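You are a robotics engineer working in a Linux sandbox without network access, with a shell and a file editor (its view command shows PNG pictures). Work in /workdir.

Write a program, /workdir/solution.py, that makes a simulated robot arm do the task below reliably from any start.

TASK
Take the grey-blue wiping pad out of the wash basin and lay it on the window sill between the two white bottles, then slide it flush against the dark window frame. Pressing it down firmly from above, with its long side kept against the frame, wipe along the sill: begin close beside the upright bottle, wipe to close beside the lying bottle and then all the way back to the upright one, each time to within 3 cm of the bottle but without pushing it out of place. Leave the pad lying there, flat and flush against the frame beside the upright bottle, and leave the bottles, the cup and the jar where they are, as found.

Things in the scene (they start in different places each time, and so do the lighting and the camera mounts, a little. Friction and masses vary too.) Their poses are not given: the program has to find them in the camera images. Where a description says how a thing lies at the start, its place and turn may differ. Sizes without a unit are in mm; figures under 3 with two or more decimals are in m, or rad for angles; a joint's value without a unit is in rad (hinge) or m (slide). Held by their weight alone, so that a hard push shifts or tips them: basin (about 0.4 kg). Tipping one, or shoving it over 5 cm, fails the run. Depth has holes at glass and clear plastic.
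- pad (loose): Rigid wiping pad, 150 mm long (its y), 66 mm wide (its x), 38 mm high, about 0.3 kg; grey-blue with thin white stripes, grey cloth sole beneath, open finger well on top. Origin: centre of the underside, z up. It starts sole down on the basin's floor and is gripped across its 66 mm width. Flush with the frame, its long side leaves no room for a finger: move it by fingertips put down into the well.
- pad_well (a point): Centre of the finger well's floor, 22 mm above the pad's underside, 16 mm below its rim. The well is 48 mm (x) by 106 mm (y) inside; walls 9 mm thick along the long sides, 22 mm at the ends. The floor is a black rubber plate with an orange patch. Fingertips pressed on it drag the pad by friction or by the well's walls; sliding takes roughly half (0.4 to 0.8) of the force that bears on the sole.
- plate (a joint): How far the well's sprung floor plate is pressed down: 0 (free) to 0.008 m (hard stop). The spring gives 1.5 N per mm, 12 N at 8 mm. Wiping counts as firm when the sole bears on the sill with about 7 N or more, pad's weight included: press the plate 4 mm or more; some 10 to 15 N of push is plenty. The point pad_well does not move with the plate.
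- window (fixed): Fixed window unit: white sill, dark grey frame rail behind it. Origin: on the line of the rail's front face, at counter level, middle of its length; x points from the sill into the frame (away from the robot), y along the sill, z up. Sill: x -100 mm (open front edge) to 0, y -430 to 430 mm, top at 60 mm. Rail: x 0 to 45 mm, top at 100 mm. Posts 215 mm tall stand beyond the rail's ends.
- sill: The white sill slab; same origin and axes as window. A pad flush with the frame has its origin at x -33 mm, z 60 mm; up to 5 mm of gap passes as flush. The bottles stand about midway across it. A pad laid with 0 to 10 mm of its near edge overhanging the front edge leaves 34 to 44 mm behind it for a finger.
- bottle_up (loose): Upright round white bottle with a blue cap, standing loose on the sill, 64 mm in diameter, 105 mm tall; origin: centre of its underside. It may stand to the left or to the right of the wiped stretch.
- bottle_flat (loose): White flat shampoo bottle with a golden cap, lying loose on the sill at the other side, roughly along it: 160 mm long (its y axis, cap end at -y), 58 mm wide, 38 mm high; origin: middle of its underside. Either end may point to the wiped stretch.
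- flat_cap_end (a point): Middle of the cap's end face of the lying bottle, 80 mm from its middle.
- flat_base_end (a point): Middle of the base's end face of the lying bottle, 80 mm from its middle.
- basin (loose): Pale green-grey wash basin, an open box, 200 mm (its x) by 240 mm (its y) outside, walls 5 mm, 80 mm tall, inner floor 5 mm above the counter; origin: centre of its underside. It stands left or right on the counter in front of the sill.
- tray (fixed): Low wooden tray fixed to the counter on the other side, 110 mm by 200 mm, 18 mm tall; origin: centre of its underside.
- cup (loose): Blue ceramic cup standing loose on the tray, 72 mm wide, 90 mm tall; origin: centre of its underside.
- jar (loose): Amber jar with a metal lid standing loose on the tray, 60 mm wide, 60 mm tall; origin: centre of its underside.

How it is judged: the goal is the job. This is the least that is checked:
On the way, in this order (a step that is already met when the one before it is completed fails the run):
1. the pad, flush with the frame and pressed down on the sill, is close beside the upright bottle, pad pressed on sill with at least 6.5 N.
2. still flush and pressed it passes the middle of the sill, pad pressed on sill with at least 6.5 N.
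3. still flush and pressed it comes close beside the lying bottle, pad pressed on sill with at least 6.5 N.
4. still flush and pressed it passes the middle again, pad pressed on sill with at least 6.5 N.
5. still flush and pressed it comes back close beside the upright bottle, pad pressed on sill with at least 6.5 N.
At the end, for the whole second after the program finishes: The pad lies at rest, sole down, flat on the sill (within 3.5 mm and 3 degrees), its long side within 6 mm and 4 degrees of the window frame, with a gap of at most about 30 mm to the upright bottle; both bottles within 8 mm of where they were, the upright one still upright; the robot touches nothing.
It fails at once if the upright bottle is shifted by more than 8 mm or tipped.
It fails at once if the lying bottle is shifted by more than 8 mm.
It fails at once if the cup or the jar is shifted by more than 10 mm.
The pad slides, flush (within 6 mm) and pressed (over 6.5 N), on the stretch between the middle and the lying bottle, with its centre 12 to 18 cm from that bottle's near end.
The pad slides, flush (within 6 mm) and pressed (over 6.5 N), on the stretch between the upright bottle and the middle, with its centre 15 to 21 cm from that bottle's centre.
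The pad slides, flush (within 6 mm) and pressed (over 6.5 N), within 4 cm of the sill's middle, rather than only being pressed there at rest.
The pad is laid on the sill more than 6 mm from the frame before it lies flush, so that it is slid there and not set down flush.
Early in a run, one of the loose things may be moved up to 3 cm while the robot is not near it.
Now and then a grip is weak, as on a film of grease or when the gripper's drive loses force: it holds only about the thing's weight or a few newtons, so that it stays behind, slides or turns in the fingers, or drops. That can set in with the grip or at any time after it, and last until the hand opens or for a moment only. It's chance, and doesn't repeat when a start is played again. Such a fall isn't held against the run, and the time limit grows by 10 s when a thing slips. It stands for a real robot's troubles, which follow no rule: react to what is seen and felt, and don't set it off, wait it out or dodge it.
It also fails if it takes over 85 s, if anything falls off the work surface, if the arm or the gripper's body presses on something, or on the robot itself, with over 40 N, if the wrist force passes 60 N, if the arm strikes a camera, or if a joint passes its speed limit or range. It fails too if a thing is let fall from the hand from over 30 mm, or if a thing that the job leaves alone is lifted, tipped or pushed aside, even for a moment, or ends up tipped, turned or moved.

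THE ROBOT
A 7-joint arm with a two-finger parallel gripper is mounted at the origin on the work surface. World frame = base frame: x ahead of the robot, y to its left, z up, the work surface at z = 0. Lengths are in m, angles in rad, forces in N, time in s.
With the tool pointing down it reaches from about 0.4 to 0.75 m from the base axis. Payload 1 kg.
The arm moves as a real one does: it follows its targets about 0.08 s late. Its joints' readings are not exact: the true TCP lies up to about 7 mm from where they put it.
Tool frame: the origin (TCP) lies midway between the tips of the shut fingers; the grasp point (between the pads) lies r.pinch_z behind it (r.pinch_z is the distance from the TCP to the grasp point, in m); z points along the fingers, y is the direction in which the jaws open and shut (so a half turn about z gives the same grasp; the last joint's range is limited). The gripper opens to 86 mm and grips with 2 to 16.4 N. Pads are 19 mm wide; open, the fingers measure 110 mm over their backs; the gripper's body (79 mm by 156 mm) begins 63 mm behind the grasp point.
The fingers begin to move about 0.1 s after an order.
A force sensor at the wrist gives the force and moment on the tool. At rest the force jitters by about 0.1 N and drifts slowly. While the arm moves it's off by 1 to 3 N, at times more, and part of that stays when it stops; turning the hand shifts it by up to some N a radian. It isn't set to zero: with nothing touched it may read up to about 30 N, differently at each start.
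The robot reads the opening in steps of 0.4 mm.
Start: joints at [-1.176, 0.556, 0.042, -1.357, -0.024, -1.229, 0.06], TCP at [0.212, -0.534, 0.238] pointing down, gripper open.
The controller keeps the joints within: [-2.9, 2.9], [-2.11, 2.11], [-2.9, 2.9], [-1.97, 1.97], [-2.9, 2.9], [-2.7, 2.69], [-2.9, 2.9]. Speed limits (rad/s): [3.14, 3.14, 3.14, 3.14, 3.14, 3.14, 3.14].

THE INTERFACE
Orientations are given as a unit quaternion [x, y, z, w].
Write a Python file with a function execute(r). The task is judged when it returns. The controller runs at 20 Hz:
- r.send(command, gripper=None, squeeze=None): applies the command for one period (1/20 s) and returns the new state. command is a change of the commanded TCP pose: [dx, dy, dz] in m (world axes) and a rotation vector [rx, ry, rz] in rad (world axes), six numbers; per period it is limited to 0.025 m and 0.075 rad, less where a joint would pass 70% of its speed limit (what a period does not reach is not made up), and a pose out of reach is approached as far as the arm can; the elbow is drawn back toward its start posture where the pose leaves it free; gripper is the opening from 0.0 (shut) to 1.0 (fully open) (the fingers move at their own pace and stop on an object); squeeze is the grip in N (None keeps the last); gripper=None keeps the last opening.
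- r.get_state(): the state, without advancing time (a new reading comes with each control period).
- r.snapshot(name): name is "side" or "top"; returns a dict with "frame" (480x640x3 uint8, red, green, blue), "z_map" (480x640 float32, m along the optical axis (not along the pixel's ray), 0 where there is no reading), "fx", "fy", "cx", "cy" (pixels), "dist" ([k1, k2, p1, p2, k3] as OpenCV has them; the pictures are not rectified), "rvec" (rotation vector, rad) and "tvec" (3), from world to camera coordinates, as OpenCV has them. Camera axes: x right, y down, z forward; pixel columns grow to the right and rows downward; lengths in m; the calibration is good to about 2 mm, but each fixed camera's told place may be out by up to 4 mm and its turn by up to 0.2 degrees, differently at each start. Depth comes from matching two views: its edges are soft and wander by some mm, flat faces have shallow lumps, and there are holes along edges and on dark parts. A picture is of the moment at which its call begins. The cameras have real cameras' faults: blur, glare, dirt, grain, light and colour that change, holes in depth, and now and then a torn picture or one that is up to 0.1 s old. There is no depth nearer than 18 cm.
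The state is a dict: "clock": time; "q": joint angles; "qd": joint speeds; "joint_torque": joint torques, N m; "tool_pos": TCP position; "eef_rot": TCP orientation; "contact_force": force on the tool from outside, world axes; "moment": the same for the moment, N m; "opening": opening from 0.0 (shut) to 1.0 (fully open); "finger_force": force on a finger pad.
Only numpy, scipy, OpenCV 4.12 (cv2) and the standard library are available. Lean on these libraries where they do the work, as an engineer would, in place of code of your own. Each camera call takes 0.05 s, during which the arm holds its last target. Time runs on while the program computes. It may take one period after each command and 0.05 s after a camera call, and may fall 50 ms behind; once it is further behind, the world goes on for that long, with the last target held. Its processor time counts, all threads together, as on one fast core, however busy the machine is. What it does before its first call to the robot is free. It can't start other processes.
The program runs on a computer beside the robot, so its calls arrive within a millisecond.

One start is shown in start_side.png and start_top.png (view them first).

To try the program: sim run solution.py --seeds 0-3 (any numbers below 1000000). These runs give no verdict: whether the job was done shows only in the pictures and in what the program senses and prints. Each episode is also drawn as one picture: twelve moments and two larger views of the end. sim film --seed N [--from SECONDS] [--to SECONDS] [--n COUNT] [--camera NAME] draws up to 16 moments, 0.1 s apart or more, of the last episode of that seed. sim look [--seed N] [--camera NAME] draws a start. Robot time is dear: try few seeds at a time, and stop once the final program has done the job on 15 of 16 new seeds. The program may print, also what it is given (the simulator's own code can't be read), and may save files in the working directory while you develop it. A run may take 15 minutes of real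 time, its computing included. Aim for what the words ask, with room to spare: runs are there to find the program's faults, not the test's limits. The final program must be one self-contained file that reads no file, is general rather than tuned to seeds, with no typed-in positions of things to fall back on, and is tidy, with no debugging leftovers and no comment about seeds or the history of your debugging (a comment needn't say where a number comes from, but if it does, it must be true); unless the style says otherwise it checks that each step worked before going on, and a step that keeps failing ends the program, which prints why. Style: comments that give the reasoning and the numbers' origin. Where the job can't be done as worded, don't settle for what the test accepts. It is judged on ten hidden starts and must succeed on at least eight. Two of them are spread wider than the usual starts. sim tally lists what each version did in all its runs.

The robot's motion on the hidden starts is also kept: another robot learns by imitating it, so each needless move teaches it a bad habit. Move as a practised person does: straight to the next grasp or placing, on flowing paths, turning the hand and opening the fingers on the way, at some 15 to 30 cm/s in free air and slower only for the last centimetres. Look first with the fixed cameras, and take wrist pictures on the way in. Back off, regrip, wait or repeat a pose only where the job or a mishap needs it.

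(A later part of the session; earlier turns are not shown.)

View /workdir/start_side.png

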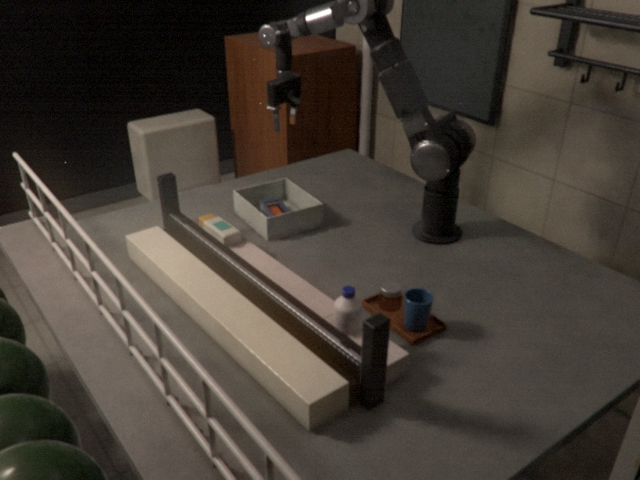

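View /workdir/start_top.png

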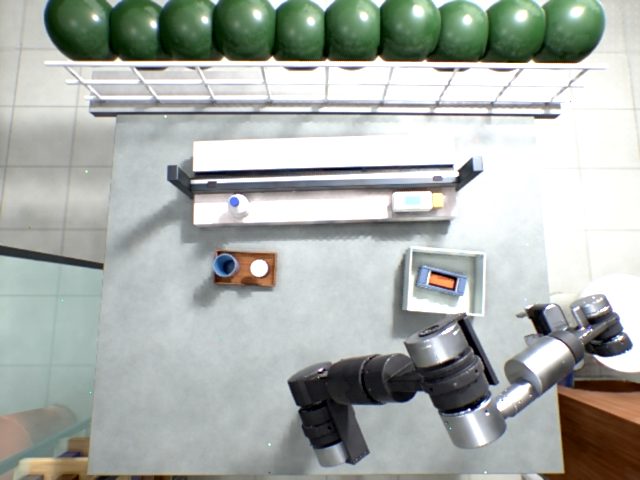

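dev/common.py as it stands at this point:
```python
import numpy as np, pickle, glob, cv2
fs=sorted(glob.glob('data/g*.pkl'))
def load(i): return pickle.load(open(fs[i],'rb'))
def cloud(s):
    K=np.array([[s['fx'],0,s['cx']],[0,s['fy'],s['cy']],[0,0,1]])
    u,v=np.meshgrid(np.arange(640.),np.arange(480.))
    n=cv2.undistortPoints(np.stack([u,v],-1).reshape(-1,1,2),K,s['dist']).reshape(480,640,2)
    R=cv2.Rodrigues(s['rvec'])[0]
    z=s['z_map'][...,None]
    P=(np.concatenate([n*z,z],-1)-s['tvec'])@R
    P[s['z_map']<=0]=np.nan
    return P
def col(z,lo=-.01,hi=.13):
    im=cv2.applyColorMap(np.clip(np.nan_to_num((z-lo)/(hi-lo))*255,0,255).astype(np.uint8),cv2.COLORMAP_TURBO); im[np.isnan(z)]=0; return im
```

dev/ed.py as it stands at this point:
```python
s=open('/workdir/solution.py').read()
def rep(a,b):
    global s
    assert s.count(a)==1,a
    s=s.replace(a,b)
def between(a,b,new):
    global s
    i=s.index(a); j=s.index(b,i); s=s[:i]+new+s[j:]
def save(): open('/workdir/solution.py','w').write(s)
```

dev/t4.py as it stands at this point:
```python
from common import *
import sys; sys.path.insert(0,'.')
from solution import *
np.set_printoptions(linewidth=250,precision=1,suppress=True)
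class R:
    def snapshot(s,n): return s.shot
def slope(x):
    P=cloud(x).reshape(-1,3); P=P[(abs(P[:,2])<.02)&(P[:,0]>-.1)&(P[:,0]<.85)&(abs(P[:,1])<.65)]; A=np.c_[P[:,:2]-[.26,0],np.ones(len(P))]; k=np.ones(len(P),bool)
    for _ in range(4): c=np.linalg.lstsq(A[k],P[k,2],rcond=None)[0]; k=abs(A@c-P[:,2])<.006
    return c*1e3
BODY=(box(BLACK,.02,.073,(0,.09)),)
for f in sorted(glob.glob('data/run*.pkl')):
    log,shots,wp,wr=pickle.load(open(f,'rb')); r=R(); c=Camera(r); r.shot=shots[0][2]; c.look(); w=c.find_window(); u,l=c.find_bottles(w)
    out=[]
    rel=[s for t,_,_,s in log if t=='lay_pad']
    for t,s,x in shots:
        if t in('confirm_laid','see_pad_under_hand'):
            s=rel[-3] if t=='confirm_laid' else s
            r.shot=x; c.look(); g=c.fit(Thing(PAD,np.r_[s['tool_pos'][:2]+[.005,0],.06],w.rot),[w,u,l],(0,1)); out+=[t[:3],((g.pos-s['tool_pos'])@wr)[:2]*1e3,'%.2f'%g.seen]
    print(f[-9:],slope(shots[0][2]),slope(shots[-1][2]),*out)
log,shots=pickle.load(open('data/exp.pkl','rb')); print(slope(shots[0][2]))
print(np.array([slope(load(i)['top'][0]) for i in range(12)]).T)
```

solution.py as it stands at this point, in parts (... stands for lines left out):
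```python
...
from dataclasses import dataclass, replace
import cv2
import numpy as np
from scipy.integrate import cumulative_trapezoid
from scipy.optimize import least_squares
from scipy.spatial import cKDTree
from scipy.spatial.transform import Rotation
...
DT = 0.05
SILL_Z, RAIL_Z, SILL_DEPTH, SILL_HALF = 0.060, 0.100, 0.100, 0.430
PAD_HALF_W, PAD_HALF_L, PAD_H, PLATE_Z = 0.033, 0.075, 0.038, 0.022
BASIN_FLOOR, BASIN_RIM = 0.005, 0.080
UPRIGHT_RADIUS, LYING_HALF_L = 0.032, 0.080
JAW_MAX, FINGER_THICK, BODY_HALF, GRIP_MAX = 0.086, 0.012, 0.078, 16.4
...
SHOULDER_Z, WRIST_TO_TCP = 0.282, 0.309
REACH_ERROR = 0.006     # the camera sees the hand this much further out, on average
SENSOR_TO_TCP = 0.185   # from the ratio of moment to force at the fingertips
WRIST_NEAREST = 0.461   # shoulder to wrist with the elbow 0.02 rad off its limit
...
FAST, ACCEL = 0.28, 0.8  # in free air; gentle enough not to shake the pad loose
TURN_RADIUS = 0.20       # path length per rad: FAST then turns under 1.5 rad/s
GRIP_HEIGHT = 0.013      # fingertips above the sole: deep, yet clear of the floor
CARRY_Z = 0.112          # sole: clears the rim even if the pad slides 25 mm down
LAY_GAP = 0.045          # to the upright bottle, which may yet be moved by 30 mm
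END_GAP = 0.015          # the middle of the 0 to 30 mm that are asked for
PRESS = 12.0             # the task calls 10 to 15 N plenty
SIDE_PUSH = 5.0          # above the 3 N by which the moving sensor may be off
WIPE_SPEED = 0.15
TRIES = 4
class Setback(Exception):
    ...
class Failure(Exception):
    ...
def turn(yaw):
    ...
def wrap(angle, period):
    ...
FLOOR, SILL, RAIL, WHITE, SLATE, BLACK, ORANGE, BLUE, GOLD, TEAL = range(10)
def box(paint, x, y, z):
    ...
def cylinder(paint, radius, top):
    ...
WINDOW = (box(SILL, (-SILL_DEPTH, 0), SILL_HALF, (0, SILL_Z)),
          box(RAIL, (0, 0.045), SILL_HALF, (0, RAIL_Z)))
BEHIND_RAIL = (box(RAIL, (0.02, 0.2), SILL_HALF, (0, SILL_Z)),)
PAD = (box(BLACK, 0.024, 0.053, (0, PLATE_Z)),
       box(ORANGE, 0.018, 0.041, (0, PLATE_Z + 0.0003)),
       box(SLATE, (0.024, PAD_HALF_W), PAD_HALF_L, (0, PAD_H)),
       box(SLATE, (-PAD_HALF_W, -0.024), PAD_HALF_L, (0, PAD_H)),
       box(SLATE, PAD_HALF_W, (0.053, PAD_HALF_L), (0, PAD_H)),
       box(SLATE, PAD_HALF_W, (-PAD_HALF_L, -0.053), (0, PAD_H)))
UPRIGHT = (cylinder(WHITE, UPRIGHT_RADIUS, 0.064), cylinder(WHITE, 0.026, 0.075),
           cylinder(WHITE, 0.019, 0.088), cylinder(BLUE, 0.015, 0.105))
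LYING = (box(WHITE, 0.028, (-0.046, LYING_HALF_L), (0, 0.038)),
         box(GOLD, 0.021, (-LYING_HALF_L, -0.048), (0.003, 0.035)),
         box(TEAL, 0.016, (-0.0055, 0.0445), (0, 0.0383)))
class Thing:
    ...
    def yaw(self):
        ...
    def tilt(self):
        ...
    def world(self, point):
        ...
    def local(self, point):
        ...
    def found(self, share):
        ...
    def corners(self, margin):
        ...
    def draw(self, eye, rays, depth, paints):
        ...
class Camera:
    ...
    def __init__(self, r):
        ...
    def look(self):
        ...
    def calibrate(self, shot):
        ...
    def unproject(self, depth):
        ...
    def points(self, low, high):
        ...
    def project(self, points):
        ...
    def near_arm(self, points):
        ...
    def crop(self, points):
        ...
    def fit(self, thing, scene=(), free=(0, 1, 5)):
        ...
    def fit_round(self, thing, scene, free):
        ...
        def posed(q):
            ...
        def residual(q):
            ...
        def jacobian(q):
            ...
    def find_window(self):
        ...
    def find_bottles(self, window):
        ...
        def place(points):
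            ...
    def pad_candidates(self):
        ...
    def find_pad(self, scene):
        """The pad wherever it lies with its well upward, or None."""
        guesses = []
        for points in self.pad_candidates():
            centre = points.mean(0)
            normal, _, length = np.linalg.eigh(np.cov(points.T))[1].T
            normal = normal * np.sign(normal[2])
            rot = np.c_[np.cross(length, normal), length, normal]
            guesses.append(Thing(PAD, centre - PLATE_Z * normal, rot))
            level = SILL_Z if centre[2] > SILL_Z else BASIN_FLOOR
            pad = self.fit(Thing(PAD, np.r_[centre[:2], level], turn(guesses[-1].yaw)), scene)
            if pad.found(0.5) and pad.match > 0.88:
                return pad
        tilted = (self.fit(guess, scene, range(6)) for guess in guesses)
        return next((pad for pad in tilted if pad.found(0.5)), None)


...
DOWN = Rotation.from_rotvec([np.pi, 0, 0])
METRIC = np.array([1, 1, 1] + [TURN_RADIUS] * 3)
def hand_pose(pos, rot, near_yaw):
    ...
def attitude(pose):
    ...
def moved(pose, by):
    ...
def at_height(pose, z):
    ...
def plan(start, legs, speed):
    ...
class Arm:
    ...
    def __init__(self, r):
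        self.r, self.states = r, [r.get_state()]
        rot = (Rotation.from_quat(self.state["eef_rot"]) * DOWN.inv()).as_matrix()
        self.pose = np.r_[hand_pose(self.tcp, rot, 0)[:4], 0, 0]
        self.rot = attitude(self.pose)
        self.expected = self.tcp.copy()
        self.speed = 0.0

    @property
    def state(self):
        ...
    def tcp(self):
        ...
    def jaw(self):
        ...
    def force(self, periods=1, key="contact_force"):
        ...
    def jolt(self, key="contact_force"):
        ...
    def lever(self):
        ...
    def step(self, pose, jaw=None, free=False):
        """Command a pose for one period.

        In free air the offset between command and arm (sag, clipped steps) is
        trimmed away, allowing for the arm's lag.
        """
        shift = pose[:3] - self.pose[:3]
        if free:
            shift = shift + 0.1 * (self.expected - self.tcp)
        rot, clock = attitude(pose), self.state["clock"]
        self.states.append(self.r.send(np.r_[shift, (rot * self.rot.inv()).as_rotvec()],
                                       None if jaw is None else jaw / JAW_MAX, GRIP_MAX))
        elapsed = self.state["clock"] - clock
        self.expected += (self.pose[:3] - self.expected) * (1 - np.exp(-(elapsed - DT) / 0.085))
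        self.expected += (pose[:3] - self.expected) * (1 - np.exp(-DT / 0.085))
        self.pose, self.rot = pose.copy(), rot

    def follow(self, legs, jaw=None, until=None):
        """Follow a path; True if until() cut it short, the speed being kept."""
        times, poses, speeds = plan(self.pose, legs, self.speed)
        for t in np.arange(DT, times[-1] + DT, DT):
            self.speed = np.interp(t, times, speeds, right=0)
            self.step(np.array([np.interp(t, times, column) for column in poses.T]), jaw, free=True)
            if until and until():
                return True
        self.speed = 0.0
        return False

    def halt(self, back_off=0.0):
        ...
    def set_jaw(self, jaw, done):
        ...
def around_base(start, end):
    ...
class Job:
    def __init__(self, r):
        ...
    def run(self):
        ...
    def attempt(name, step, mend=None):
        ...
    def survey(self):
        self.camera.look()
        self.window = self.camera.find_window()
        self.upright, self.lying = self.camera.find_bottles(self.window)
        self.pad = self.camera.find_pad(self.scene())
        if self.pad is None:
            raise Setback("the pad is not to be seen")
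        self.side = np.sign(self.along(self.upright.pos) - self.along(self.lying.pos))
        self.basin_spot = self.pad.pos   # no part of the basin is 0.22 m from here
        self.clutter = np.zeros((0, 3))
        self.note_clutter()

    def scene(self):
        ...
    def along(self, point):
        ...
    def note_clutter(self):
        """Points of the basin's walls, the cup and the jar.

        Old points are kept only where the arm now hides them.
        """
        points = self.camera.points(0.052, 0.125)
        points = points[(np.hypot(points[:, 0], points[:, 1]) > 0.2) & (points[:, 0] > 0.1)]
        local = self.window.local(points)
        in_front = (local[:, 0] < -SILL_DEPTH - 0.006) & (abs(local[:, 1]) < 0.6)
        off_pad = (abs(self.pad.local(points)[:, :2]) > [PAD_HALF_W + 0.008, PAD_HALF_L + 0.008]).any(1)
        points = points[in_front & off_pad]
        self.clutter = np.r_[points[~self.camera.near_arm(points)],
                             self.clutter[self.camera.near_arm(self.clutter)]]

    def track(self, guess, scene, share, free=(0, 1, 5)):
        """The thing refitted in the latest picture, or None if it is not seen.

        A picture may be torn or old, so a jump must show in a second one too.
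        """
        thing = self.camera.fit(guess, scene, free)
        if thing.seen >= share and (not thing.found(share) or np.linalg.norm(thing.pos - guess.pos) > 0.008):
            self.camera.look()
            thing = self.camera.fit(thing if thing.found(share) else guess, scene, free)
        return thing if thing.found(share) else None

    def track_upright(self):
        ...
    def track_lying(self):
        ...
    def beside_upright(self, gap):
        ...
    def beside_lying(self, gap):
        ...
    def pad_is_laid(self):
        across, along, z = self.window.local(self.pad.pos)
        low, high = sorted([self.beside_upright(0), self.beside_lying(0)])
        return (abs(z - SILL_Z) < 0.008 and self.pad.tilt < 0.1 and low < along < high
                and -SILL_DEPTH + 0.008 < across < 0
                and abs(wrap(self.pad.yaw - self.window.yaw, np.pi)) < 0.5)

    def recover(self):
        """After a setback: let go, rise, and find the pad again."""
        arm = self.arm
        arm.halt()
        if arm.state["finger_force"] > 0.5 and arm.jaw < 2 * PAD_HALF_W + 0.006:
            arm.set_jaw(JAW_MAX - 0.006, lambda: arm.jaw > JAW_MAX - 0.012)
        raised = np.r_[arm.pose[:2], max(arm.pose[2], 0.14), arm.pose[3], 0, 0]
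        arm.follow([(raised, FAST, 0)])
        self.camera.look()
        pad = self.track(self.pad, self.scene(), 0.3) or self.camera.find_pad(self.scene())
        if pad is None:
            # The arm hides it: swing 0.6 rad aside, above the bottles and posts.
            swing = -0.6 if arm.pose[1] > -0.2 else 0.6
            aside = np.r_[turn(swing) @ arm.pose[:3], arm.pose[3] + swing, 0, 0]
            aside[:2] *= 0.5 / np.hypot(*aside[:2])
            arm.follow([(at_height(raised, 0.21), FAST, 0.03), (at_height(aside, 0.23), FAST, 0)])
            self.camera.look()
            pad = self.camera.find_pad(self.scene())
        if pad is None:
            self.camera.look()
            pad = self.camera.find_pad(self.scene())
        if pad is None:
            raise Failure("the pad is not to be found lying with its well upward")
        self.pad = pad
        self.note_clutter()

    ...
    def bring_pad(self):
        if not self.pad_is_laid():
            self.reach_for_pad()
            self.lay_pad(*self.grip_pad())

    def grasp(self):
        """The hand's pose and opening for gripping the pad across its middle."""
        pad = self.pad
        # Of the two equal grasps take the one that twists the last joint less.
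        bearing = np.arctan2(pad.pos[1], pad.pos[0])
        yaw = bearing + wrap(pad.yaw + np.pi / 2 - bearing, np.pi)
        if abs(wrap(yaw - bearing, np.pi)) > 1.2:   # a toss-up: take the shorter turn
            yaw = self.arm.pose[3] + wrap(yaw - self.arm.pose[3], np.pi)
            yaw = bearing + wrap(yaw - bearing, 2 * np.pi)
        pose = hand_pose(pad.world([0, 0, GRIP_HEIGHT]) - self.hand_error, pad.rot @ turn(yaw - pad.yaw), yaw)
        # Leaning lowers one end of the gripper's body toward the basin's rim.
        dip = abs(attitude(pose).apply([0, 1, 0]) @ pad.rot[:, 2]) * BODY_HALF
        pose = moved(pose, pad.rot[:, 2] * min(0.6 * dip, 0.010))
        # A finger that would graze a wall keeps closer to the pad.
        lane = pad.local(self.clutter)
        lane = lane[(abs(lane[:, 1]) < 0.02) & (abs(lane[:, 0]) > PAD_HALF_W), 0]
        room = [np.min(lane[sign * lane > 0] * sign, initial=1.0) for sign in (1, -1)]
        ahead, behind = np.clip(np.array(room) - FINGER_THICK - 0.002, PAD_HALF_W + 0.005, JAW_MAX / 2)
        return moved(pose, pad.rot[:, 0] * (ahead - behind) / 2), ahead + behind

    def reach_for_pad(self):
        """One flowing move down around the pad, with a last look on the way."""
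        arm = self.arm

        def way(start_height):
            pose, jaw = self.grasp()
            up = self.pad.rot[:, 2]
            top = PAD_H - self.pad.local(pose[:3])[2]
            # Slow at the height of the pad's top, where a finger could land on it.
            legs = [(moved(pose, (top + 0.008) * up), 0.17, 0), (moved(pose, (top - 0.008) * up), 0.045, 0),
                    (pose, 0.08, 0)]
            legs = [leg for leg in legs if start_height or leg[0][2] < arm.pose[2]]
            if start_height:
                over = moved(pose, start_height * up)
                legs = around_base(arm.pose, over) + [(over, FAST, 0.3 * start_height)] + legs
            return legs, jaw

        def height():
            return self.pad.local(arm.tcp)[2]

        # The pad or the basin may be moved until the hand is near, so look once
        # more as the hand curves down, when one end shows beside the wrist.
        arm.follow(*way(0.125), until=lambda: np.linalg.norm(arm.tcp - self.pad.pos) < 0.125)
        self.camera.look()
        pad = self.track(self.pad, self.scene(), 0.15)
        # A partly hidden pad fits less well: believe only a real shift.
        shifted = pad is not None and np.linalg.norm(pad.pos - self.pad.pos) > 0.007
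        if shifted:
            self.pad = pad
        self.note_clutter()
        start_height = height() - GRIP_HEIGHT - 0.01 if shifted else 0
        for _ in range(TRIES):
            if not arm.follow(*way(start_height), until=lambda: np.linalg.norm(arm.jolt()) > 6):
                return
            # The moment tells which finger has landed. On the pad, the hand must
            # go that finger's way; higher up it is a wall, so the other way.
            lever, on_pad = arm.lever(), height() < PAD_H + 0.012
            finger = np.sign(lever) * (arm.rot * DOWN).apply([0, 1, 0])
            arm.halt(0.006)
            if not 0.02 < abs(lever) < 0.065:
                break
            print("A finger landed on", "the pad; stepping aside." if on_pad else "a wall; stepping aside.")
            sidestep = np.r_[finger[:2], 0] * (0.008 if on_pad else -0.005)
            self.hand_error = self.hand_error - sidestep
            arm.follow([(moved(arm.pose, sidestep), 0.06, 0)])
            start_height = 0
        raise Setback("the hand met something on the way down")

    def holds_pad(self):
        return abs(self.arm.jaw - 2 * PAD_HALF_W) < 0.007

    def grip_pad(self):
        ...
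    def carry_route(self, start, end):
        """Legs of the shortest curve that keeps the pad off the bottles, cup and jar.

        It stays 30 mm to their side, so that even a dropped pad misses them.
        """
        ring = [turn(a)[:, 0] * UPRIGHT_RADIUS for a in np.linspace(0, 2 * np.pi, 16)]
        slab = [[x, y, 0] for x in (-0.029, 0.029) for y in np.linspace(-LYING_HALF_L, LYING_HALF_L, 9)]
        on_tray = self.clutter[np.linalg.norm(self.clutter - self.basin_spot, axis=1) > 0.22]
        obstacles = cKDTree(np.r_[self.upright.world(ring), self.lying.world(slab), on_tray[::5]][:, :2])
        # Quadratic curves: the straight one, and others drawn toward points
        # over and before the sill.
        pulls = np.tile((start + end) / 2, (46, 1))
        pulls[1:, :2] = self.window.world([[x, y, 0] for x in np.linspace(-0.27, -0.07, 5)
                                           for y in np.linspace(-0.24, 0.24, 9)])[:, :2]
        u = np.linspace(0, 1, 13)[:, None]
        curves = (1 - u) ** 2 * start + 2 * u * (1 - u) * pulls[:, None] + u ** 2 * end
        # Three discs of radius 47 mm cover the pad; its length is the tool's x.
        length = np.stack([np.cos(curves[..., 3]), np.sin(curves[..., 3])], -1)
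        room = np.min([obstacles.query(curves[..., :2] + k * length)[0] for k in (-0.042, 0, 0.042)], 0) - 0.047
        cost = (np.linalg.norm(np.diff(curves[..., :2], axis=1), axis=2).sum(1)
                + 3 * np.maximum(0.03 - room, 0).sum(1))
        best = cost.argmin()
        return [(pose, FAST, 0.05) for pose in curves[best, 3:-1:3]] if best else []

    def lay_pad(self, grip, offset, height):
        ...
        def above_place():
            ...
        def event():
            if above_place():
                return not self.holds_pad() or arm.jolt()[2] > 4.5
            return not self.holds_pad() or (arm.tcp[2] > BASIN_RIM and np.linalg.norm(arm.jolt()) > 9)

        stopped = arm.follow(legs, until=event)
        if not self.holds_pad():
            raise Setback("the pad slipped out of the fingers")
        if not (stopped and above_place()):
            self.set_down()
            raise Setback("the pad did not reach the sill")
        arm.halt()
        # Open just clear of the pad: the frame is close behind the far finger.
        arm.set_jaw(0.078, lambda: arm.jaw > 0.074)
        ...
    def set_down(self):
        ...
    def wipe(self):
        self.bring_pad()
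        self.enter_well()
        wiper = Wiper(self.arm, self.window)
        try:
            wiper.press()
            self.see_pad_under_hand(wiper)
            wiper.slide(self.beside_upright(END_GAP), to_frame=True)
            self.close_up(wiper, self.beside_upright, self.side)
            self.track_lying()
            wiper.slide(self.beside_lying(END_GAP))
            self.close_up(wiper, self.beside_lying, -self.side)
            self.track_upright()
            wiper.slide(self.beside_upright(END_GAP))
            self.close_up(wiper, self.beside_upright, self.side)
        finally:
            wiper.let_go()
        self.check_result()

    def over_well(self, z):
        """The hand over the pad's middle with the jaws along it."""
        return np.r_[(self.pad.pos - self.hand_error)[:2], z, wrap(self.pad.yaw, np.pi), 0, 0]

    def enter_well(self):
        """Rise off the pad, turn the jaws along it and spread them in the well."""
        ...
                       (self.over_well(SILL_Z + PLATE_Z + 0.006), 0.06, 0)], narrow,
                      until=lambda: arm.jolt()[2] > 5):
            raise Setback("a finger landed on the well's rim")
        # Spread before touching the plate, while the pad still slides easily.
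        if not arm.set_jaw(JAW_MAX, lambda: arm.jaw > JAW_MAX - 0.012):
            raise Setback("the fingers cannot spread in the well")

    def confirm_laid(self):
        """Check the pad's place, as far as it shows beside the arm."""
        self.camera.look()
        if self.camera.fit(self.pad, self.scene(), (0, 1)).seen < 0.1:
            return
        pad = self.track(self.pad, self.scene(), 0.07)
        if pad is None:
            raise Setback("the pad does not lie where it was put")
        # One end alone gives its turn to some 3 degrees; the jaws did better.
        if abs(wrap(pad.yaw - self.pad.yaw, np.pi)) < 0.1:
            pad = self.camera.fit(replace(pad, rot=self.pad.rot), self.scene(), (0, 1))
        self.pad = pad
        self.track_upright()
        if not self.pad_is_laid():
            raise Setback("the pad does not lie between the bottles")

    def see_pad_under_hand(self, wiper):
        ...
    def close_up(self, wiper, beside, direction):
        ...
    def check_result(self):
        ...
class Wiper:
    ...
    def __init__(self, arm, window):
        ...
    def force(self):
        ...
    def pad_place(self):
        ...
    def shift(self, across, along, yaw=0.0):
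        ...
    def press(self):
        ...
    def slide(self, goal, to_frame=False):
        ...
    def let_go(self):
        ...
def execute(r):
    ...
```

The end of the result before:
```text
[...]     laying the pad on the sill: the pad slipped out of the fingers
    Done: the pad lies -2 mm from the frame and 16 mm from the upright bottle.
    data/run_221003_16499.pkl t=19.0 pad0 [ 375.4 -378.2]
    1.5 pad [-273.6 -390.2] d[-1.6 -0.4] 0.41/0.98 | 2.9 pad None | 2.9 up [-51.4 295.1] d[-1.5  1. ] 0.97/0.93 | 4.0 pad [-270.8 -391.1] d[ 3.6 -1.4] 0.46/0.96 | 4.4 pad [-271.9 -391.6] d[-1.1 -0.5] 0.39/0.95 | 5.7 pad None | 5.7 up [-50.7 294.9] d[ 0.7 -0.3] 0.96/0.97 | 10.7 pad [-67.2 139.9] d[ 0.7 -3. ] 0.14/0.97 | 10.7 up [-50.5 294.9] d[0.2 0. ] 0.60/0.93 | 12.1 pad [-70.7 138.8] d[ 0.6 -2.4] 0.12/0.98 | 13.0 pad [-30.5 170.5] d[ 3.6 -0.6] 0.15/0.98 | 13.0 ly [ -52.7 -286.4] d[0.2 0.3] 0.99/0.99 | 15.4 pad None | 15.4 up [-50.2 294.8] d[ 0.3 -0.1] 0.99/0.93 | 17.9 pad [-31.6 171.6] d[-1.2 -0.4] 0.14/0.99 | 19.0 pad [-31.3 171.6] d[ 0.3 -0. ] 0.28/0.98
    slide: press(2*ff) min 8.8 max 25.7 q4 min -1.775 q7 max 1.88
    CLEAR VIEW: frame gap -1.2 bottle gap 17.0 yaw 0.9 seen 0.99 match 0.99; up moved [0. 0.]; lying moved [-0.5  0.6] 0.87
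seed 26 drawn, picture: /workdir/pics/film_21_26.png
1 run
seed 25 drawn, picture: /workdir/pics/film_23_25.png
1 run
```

```bash
cd /workdir; cat > dev/t5.py <<'E'
from common import *
import sys; sys.path.insert(0,'.')
from solution import *
np.set_printoptions(linewidth=250,precision=1,suppress=True)
class R:
    def snapshot(s,n): return s.shot
ims=[]
for f in sys.argv[1:]:
    log,shots,wp,wr=pickle.load(open(f,'rb')); r=R(); c=Camera(r); r.shot=shots[0][2]; c.look(); w=c.find_window(); u,l=c.find_bottles(w)
    for t,s,x in shots:
        if t!='recover': continue
        r.shot=x; c.look(); p=c.find_pad([w,u,l])
        if p is None: print(s['clock'],None); continue
        print('%.1f'%s['clock'],w.local(p.pos)*1e3,np.degrees(Rotation.from_matrix(p.rot).as_euler('ZXY')),'%.2f %.2f'%(p.seen,p.match))
        uv=c.project(p.corners(0)); o=(uv.mean(0)-50).astype(int); cr=np.s_[o[1]:o[1]+100,o[0]:o[0]+100]
        im=cv2.resize(np.vstack([x['frame'][cr][...,::-1],col(c.xyz[2][cr])]),None,fx=4,fy=4,interpolation=cv2.INTER_CUBIC)
        cv2.polylines(im,[((uv[[1,3,7,5]]-o+.5)*4).astype(np.int32)],True,(0,0,255)); ims.append(im)
cv2.imwrite('pics/a.png',np.hstack(ims[:5]))
E
python3 dev/t5.py data/run_221003_16497.pkl data/run_221003_16503.pkl; sim film --seed 23 --from 4.7 --to 12 --n 12; sim film --seed 26 --from 6.4 --to 21 --n 16
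```

View /workdir/pics/a.png

View /workdir/pics/film_20_23.png

View /workdir/pics/film_21_26.png

```text
5.425 None
5.425 None
7.5 [-142.8   13.7   -2.2] [174.1  -1.5   1.3] 0.99 0.96
10.475 None
12.5 [-142.9   13.5   -2.1] [173.7  -1.2   1.5] 0.99 0.97
17.225 None
19.2 [-143.4   12.6   -1.9] [173.4   0.1   1.2] 0.99 0.98
7.05 None
9.0 [-227.8  281.8    5. ] [-179.1    0.     0. ] 0.92 0.99
14.0 None
14.0 None
16.0 [-203.   280.7    5. ] [1.6 0.  0. ] 0.91 0.91
20.15 None
22.1 None
22.1 None
picture: /workdir/pics/part_0_23.png
picture: /workdir/pics/part_1_26.png
```

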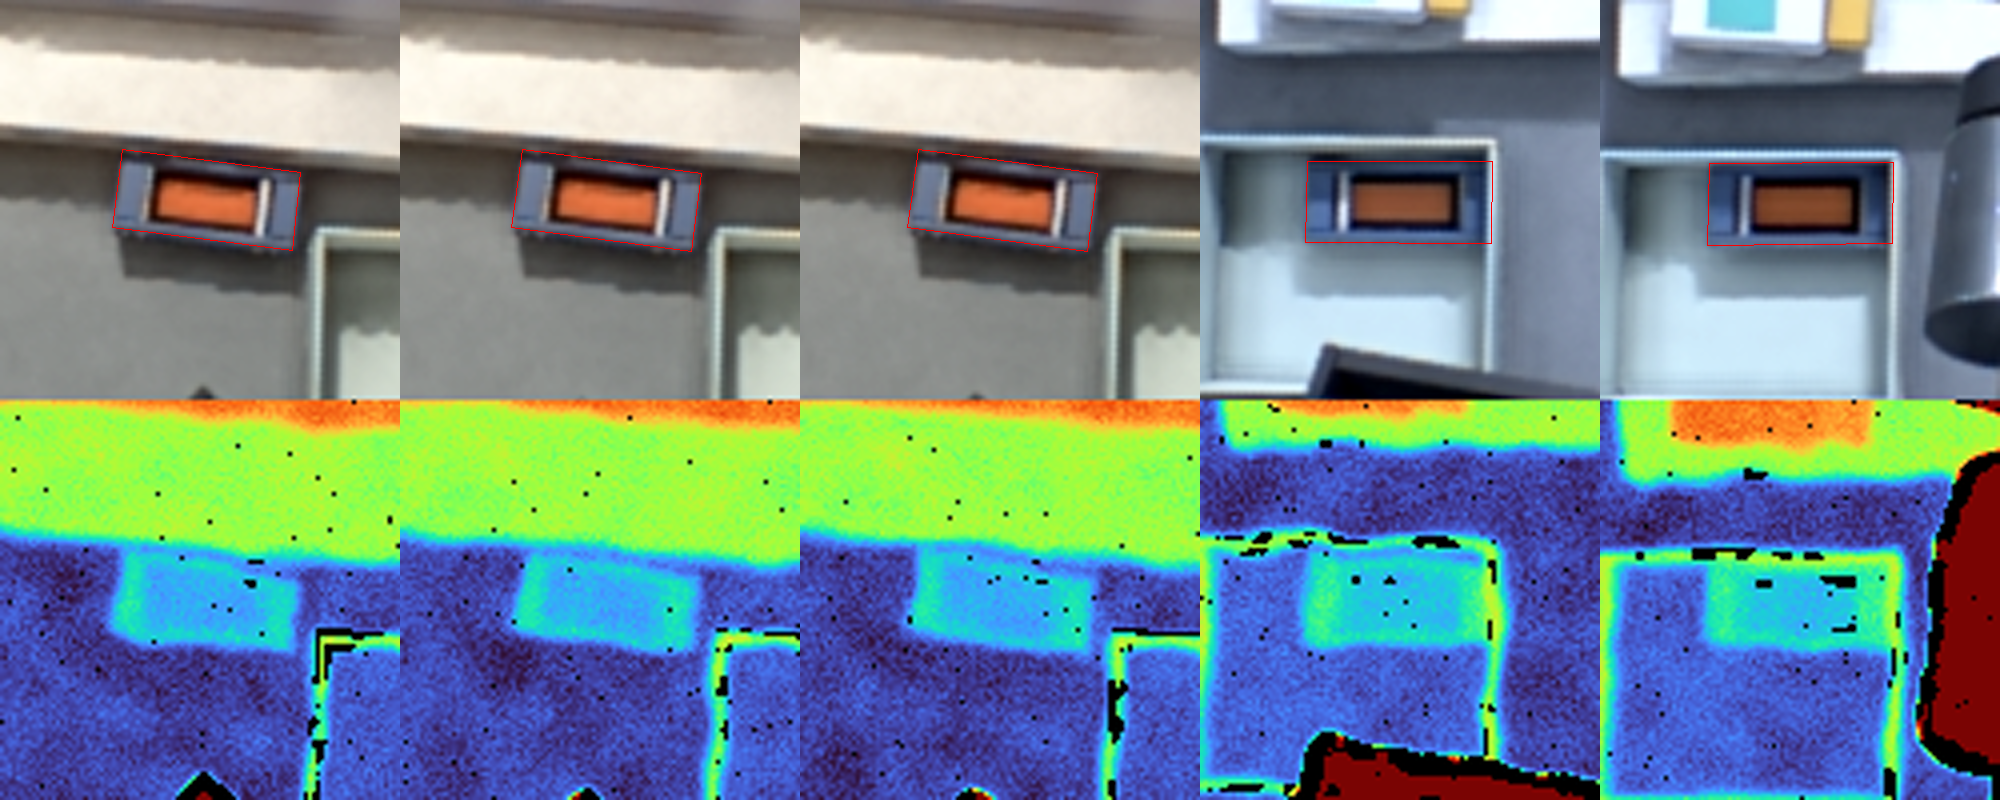

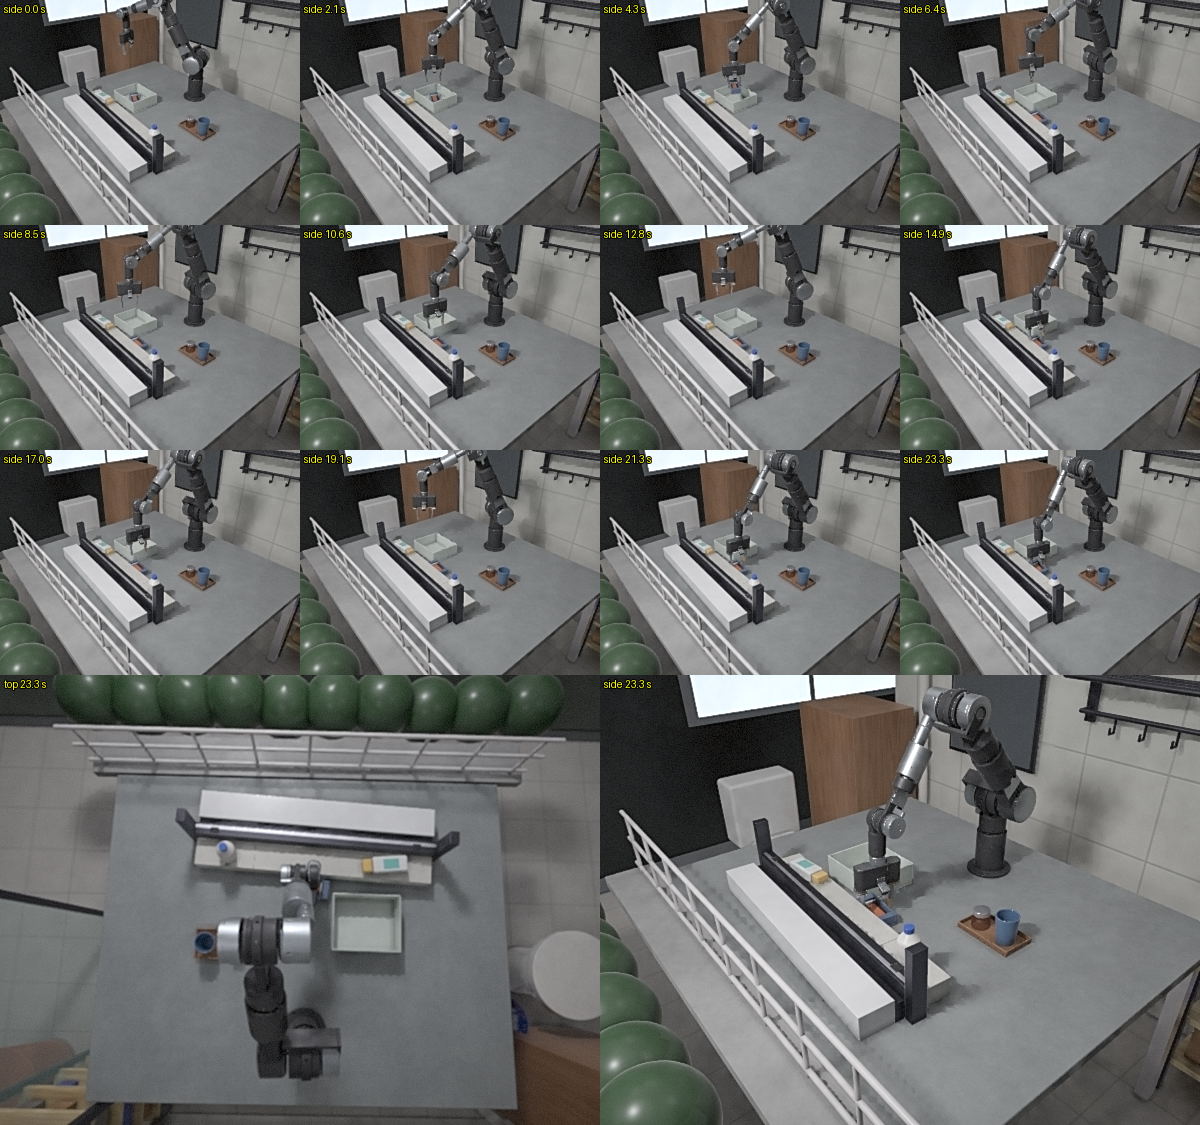

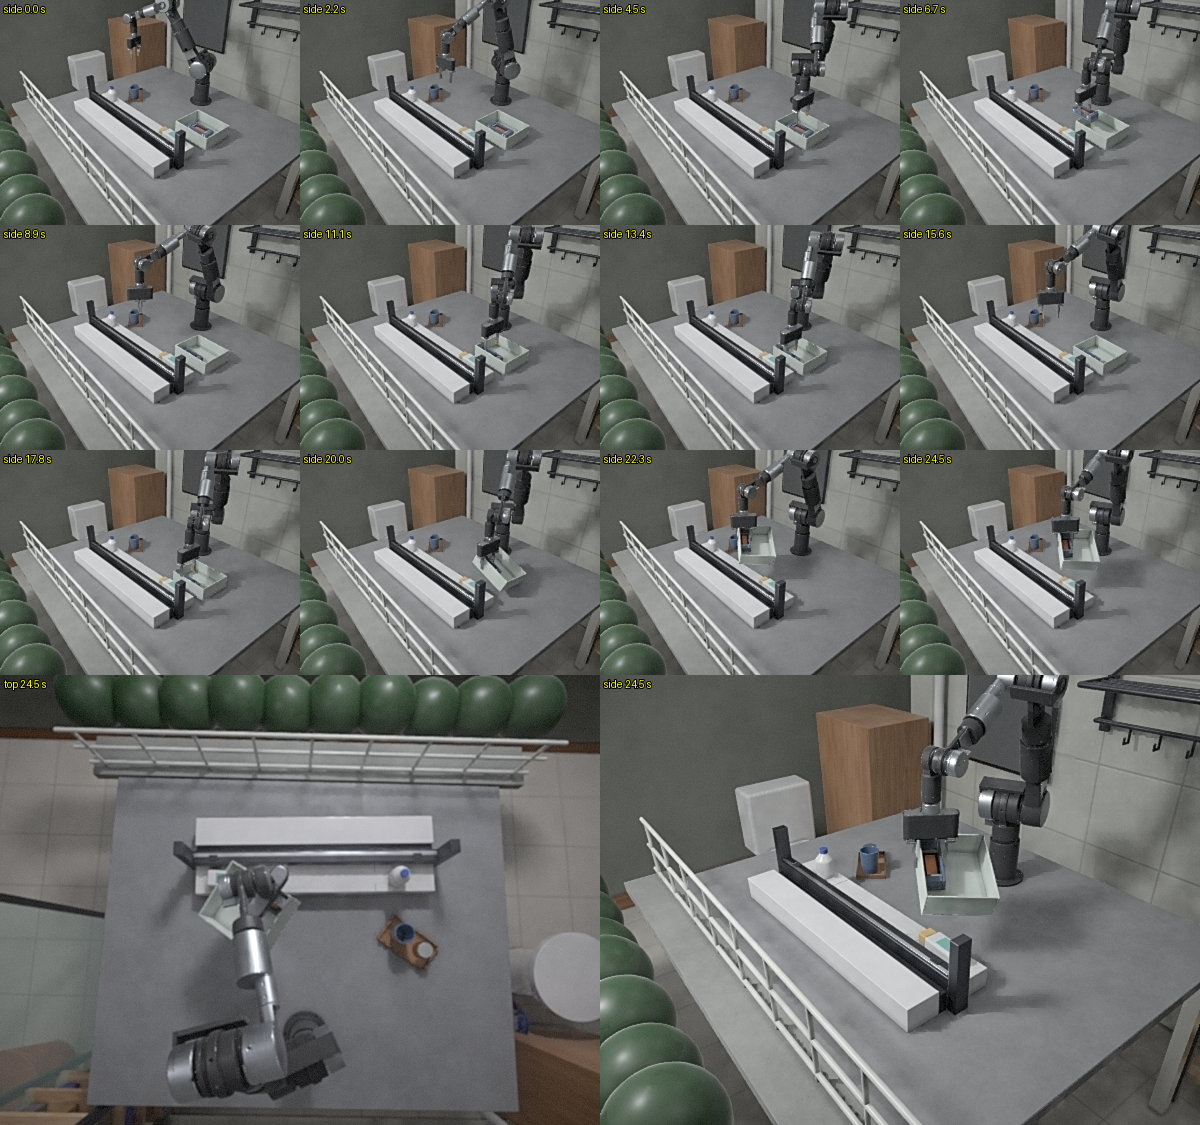

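```bash
cd /workdir/dev; python3 - <<'E'
from ed import *
rep('''        tilted = (self.fit(guess, scene, range(6)) for guess in guesses)
        return next((pad for pad in tilted if pad.found(0.5)), None)
''','''        for guess in guesses:
            pad = self.fit(guess, scene, range(6))
            if pad.found(0.5):
                # A slight tilt is only the depth's lumpiness.
                return pad if pad.tilt > 0.08 else replace(pad, rot=turn(pad.yaw))
        return None
''')
rep("off_pad = (abs(self.pad.local(points)[:, :2]) > [PAD_HALF_W + 0.008, PAD_HALF_L + 0.008]).any(1)",
    "off_pad = (abs(self.pad.local(points)) > [PAD_HALF_W + 0.008, PAD_HALF_L + 0.008, PAD_H + 0.009]).any(1)")
rep("-SILL_DEPTH + 0.008 < across","-SILL_DEPTH + 0.012 < across")
rep('''        arm.halt()
        if arm.state["finger_force"] > 0.5 and arm.jaw < 2 * PAD_HALF_W + 0.006:
            arm.set_jaw(JAW_MAX - 0.006, lambda: arm.jaw > JAW_MAX - 0.012)
''','''        arm.halt()
        if arm.jaw_order == 0:
            arm.set_jaw(JAW_MAX, lambda: arm.state["finger_force"] < 0.5)
''')
rep('''        self.speed = 0.0

    @property
    def state''','''        self.speed, self.jaw_order = 0.0, JAW_MAX

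    @property
    def state''')
rep('''        self.states.append(self.r.send(np.r_[shift, (rot * self.rot.inv()).as_rotvec()],
                                       None if jaw is None else jaw / JAW_MAX, GRIP_MAX))''','''        if jaw is not None:
            self.jaw_order = jaw
        self.states.append(self.r.send(np.r_[shift, (rot * self.rot.inv()).as_rotvec()],
                                       self.jaw_order / JAW_MAX, GRIP_MAX))''')
rep("abs(self.arm.jaw - 2 * PAD_HALF_W) < 0.007",'''-0.006 < self.arm.jaw - 2 * PAD_HALF_W < 0.004   # any wider may include a wall''')
rep('''        if not self.pad_is_laid():
            self.reach_for_pad()
            self.lay_pad(*self.grip_pad())
''','''        if self.pad_is_laid():
            return
        if min(self.room()) < FINGER_ROOM:
            self.drag_clear()
        self.reach_for_pad()
        self.lay_pad(*self.grip_pad())

    def room(self):
        """The free distance from the pad's middle toward its +x and its -x."""
        along = np.arange(-SILL_HALF, SILL_HALF, 0.005)
        edges = self.window.world([[x, y, z] for x, z in ((-SILL_DEPTH, SILL_Z), (0, RAIL_Z)) for y in along])
        lane = self.pad.local(np.r_[self.clutter, edges])
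        lane = lane[(abs(lane[:, 1]) < 0.02) & (lane[:, 2] > GRIP_HEIGHT), 0]
        # Bottles stand as high as the gripper's body, which overhangs the fingers.
        bottles = self.pad.local(self.bottle_outlines())
        bottles = bottles[abs(bottles[:, 1]) < 0.06, 0]
        lane = np.r_[lane, bottles - np.sign(bottles) * 0.035]
        # The fourth nearest point, so that a stray one does not count.
        return np.array([np.sort(np.r_[side[side > 0.02], [1] * 4])[3] for side in (lane, -lane)])

    def bottle_outlines(self):
        ring = [turn(a)[:, 0] * UPRIGHT_RADIUS for a in np.linspace(0, 2 * np.pi, 24)]
        sides = [[x, y, 0] for x in (-0.029, 0.029) for y in np.linspace(-LYING_HALF_L, LYING_HALF_L, 17)]
        return np.r_[self.upright.world(ring), self.lying.world(sides)]

    def drag_clear(self):
        """The pad lies too near a wall for a finger: pull it away by its well."""
        print("The pad lies against a wall; dragging it clear.")
        arm, room = self.arm, self.room()
        away = turn(self.pad.yaw)[:, 0] * np.sign(room[0] - room[1])
        distance = min(0.075, room.mean()) - room.min()
        self.hover_over_well()
        self.dip_into_well()
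        play = 0.024 - 0.019 / 2   # half the well's width less half a finger's
        end = moved(arm.pose, away * (distance + play))
        arm.follow([(end, 0.07, 0)], until=lambda: np.linalg.norm(arm.jolt()) > 10)
        arm.follow([(moved(arm.pose, [0, 0, 0.05] - 0.004 * away), FAST, 0.02), (at_height(end, 0.14), FAST, 0)])
        self.pad = replace(self.pad, pos=self.pad.pos + away * distance)
        self.find_pad_again()
''')
between("        self.camera.look()\n        pad = self.track(self.pad, self.scene(), 0.3)","        if pad is None:\n            # The arm",'''        self.find_pad_again()

    def find_pad_again(self):
        arm = self.arm
        self.camera.look()
        pad = self.track(self.pad, self.scene(), 0.25) or self.camera.find_pad(self.scene())
''')
rep('''        raised = np.r_[arm.pose[:2], max(arm.pose[2], 0.14), arm.pose[3], 0, 0]
        arm.follow([(raised, FAST, 0)])
''','''        arm.follow([(np.r_[arm.pose[:2], max(arm.pose[2], 0.14), arm.pose[3], 0, 0], FAST, 0)])
''')
rep("at_height(raised, 0.21)","at_height(arm.pose, 0.21)")
between("        lane = pad.local(self.clutter)\n","        return moved(pose, pad.rot[:, 0]",'''        ahead, behind = np.clip(self.room() - FINGER_THICK, PAD_HALF_W + 0.005, JAW_MAX / 2)
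''')
rep("TRIES = 4\n",'''FINGER_ROOM = 0.049      # pad's middle to a wall: half the pad, a finger and 4 mm
TRIES = 4
''')
rep('''            legs = [(moved(pose, (top + 0.008) * up), 0.17, 0), (moved(pose, (top - 0.008) * up), 0.045, 0),
                    (pose, 0.08, 0)]''','''            # A wall close by calls for the same care from its rim on.
            legs = [(moved(pose, (top + 0.008) * up), 0.17 if min(self.room()) > 0.056 else 0.06, 0),
                    (moved(pose, (top - 0.008) * up), 0.045, 0), (pose, 0.08, 0)]''')
rep('''        start_height = height() -''','''        if shifted and min(self.room()) < FINGER_ROOM:
            raise Setback("the pad has been moved against a wall")
        start_height = height() -''')
between("        ring = [turn(a)[:, 0] * UPRIGHT_RADIUS for a in np.linspace(0, 2 * np.pi, 16)]","        on_tray","")
rep("np.r_[self.upright.world(ring), self.lying.world(slab), on_tray[::5]]","np.r_[self.bottle_outlines(), on_tray[::5]]")
rep("        self.enter_well()\n",'''        self.hover_over_well()
        self.confirm_laid()
        self.dip_into_well()
        # Spread before touching the plate, while the pad still slides easily.
        if not self.arm.set_jaw(JAW_MAX, lambda: self.arm.jaw > JAW_MAX - 0.012):
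            raise Setback("the fingers cannot spread in the well")
''')
between("    def over_well","    def confirm_laid",'''    def over_well(self, height):
        """The hand at a height above the pad's sole, with the jaws along the pad."""
        return np.r_[self.pad.pos - self.hand_error + [0, 0, height], wrap(self.pad.yaw, np.pi), 0, 0]

    def hover_over_well(self):
        """Rise clear and turn the jaws along the pad; ends just short, still moving."""
        arm = self.arm
        # Above the pad and the basin's rim, whichever is higher.
        clear = max(self.pad.pos[2] + PAD_H, BASIN_RIM) + 0.006
        hover = self.over_well(clear + 0.012 - self.pad.pos[2])
        if arm.tcp[2] < clear:
            arm.follow([(at_height(arm.pose, hover[2]), FAST, 0.012), (hover, FAST, 0)],
                       until=lambda: arm.tcp[2] > clear)
        # Coming from high up, keep above the bottles until over the pad.
        high = at_height(hover, arm.pose[2])
        legs = around_base(arm.pose, high) + [(high, FAST, 0.03)] if arm.pose[2] > hover[2] + 0.01 else []
        arm.follow(legs + [(hover, FAST, 0)], WELL_JAW,
                   until=lambda: np.linalg.norm((arm.pose - hover) * METRIC) < 0.04)

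    def dip_into_well(self):
        """Lower the fingertips to 6 mm above the plate."""
        arm = self.arm
        legs = [(self.over_well(PAD_H + 0.018), FAST, 0.01), (self.over_well(PAD_H + 0.006), 0.10, 0),
                (self.over_well(PLATE_Z + 0.006), 0.06, 0)]
        if arm.follow(legs, WELL_JAW, until=lambda: arm.jolt()[2] > 5):
            raise Setback("a finger landed on the well's rim")

''')
rep("TRIES = 4\n",'''WELL_JAW = 0.058         # enters the well with 12 mm or more to spare all round
TRIES = 4
''')
save()
E
cd ..; cat > dev/t6.py <<'E'
from common import *
import sys,time; sys.path.insert(0,'.')
from solution import *
np.set_printoptions(linewidth=250,precision=1,suppress=True)
class R:
    def snapshot(s,n): return s.shot
    def get_state(s): return load(0)['s']
X=[load(i)['top'][0] for i in range(12)]+[pickle.load(open(f,'rb'))[1][0][2] for f in sorted(glob.glob('data/run*.pkl'))]
for x in X:
    r=R(); r.shot=x; j=Job(r); j.survey(); t=time.time(); rm=j.room(); t=time.time()-t
    d=np.linalg.norm(j.clutter-j.basin_spot,axis=1); L=j.window.local(j.clutter); m=abs(L[:,1]-j.beside_upright(LAY_GAP))<.03
    print(j.pad.pos[:2]*1e3,'r %.0f'%(1e3*np.hypot(*j.pad.pos[:2])),'room',rm*1e3,'%.1f ms'%(t*1e3),'basin max %.0f tray min %.0f'%(1e3*d[d<.22].max(),1e3*d[d>.22].min()),'near %.0f'%(1e3*np.max(L[m,0],initial=-1)))
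for f,ts in(('data/run_221003_16497.pkl',(7.5,)),('data/run_221003_16503.pkl',(9.0,16.0))):
    sh=pickle.load(open(f,'rb'))[1]; r=R(); r.shot=sh[0][2]; j=Job(r); j.survey()
    for t,s,x in sh[1:]:
        if any(abs(s['clock']-k)<.06 for k in ts): r.shot=x; j.camera.look(); j.pad=j.camera.find_pad(j.scene()); j.note_clutter(); print(j.room()*1e3)
E
python3 dev/t6.py
```

```text
[ 374.2 -383.4] r 536 room [1000.    88.3] 0.9 ms basin max 169 tray min 632 near -1000
[ 381.6 -179.9] r 422 room [1000.   116.9] 0.8 ms basin max 171 tray min 304 near -239
[330.6 369.1] r 496 room [ 118. 1000.] 0.6 ms basin max 181 tray min 684 near -1000
[ 398.2 -295.3] r 496 room [1000.   102.4] 0.6 ms basin max 174 tray min 429 near -272
[ 430.9 -263. ] r 505 room [1000.    97.2] 0.6 ms basin max 171 tray min 550 near -131
[361.1 342.3] r 498 room [1000.   209.9] 0.7 ms basin max 175 tray min 491 near -219
[ 418.  -182.3] r 456 room [1000.    80.7] 0.7 ms basin max 171 tray min 327 near -275
[ 394.9 -330.5] r 515 room [1000.    83.3] 0.6 ms basin max 183 tray min 444 near -210
[396.5 253.3] r 471 room [1000.    87.6] 0.7 ms basin max 172 tray min 547 near -234
[426.  359.3] r 557 room [1000.    91.4] 0.6 ms basin max 172 tray min 446 near -1000
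[ 393.8 -199.2] r 441 room [ 100.1 1000. ] 0.6 ms basin max 165 tray min 371 near -242
[328.1 276. ] r 429 room [ 79.1 223. ] 0.6 ms basin max 183 tray min 502 near -219
[295.8 315.5] r 432 room [124.8 101.6] 0.8 ms basin max 177 tray min 573 near -1000
[376.2 363.9] r 523 room [1000.   123.4] 0.7 ms basin max 185 tray min 506 near -1000
[295.8 315.5] r 432 room [124.8 101.6] 0.7 ms basin max 177 tray min 573 near -1000
[410.3 155.6] r 439 room [99.3 93.6] 0.6 ms basin max 175 tray min 440 near -1000
[ 386.6 -214.6] r 442 room [1000.    97.3] 0.6 ms basin max 166 tray min 443 near -1000
[ 333.2 -316.4] r 460 room [1000.    90.8] 0.6 ms basin max 174 tray min 449 near -211
[ 386.6 -214.6] r 442 room [1000.    97.3] 0.6 ms basin max 166 tray min 443 near -1000
[ 375.4 -378.2] r 533 room [ 154.4 1000. ] 0.6 ms basin max 170 tray min 535 near -247
[308.4 286.1] r 421 room [ 96.9 105.4] 0.6 ms basin max 174 tray min 590 near -1000
[ 333.2 -316.4] r 460 room [1000.    90.8] 0.6 ms basin max 174 tray min 449 near -211
[1000.    42.7]
[151.7 108. ]
[  29.7 1000. ]
```

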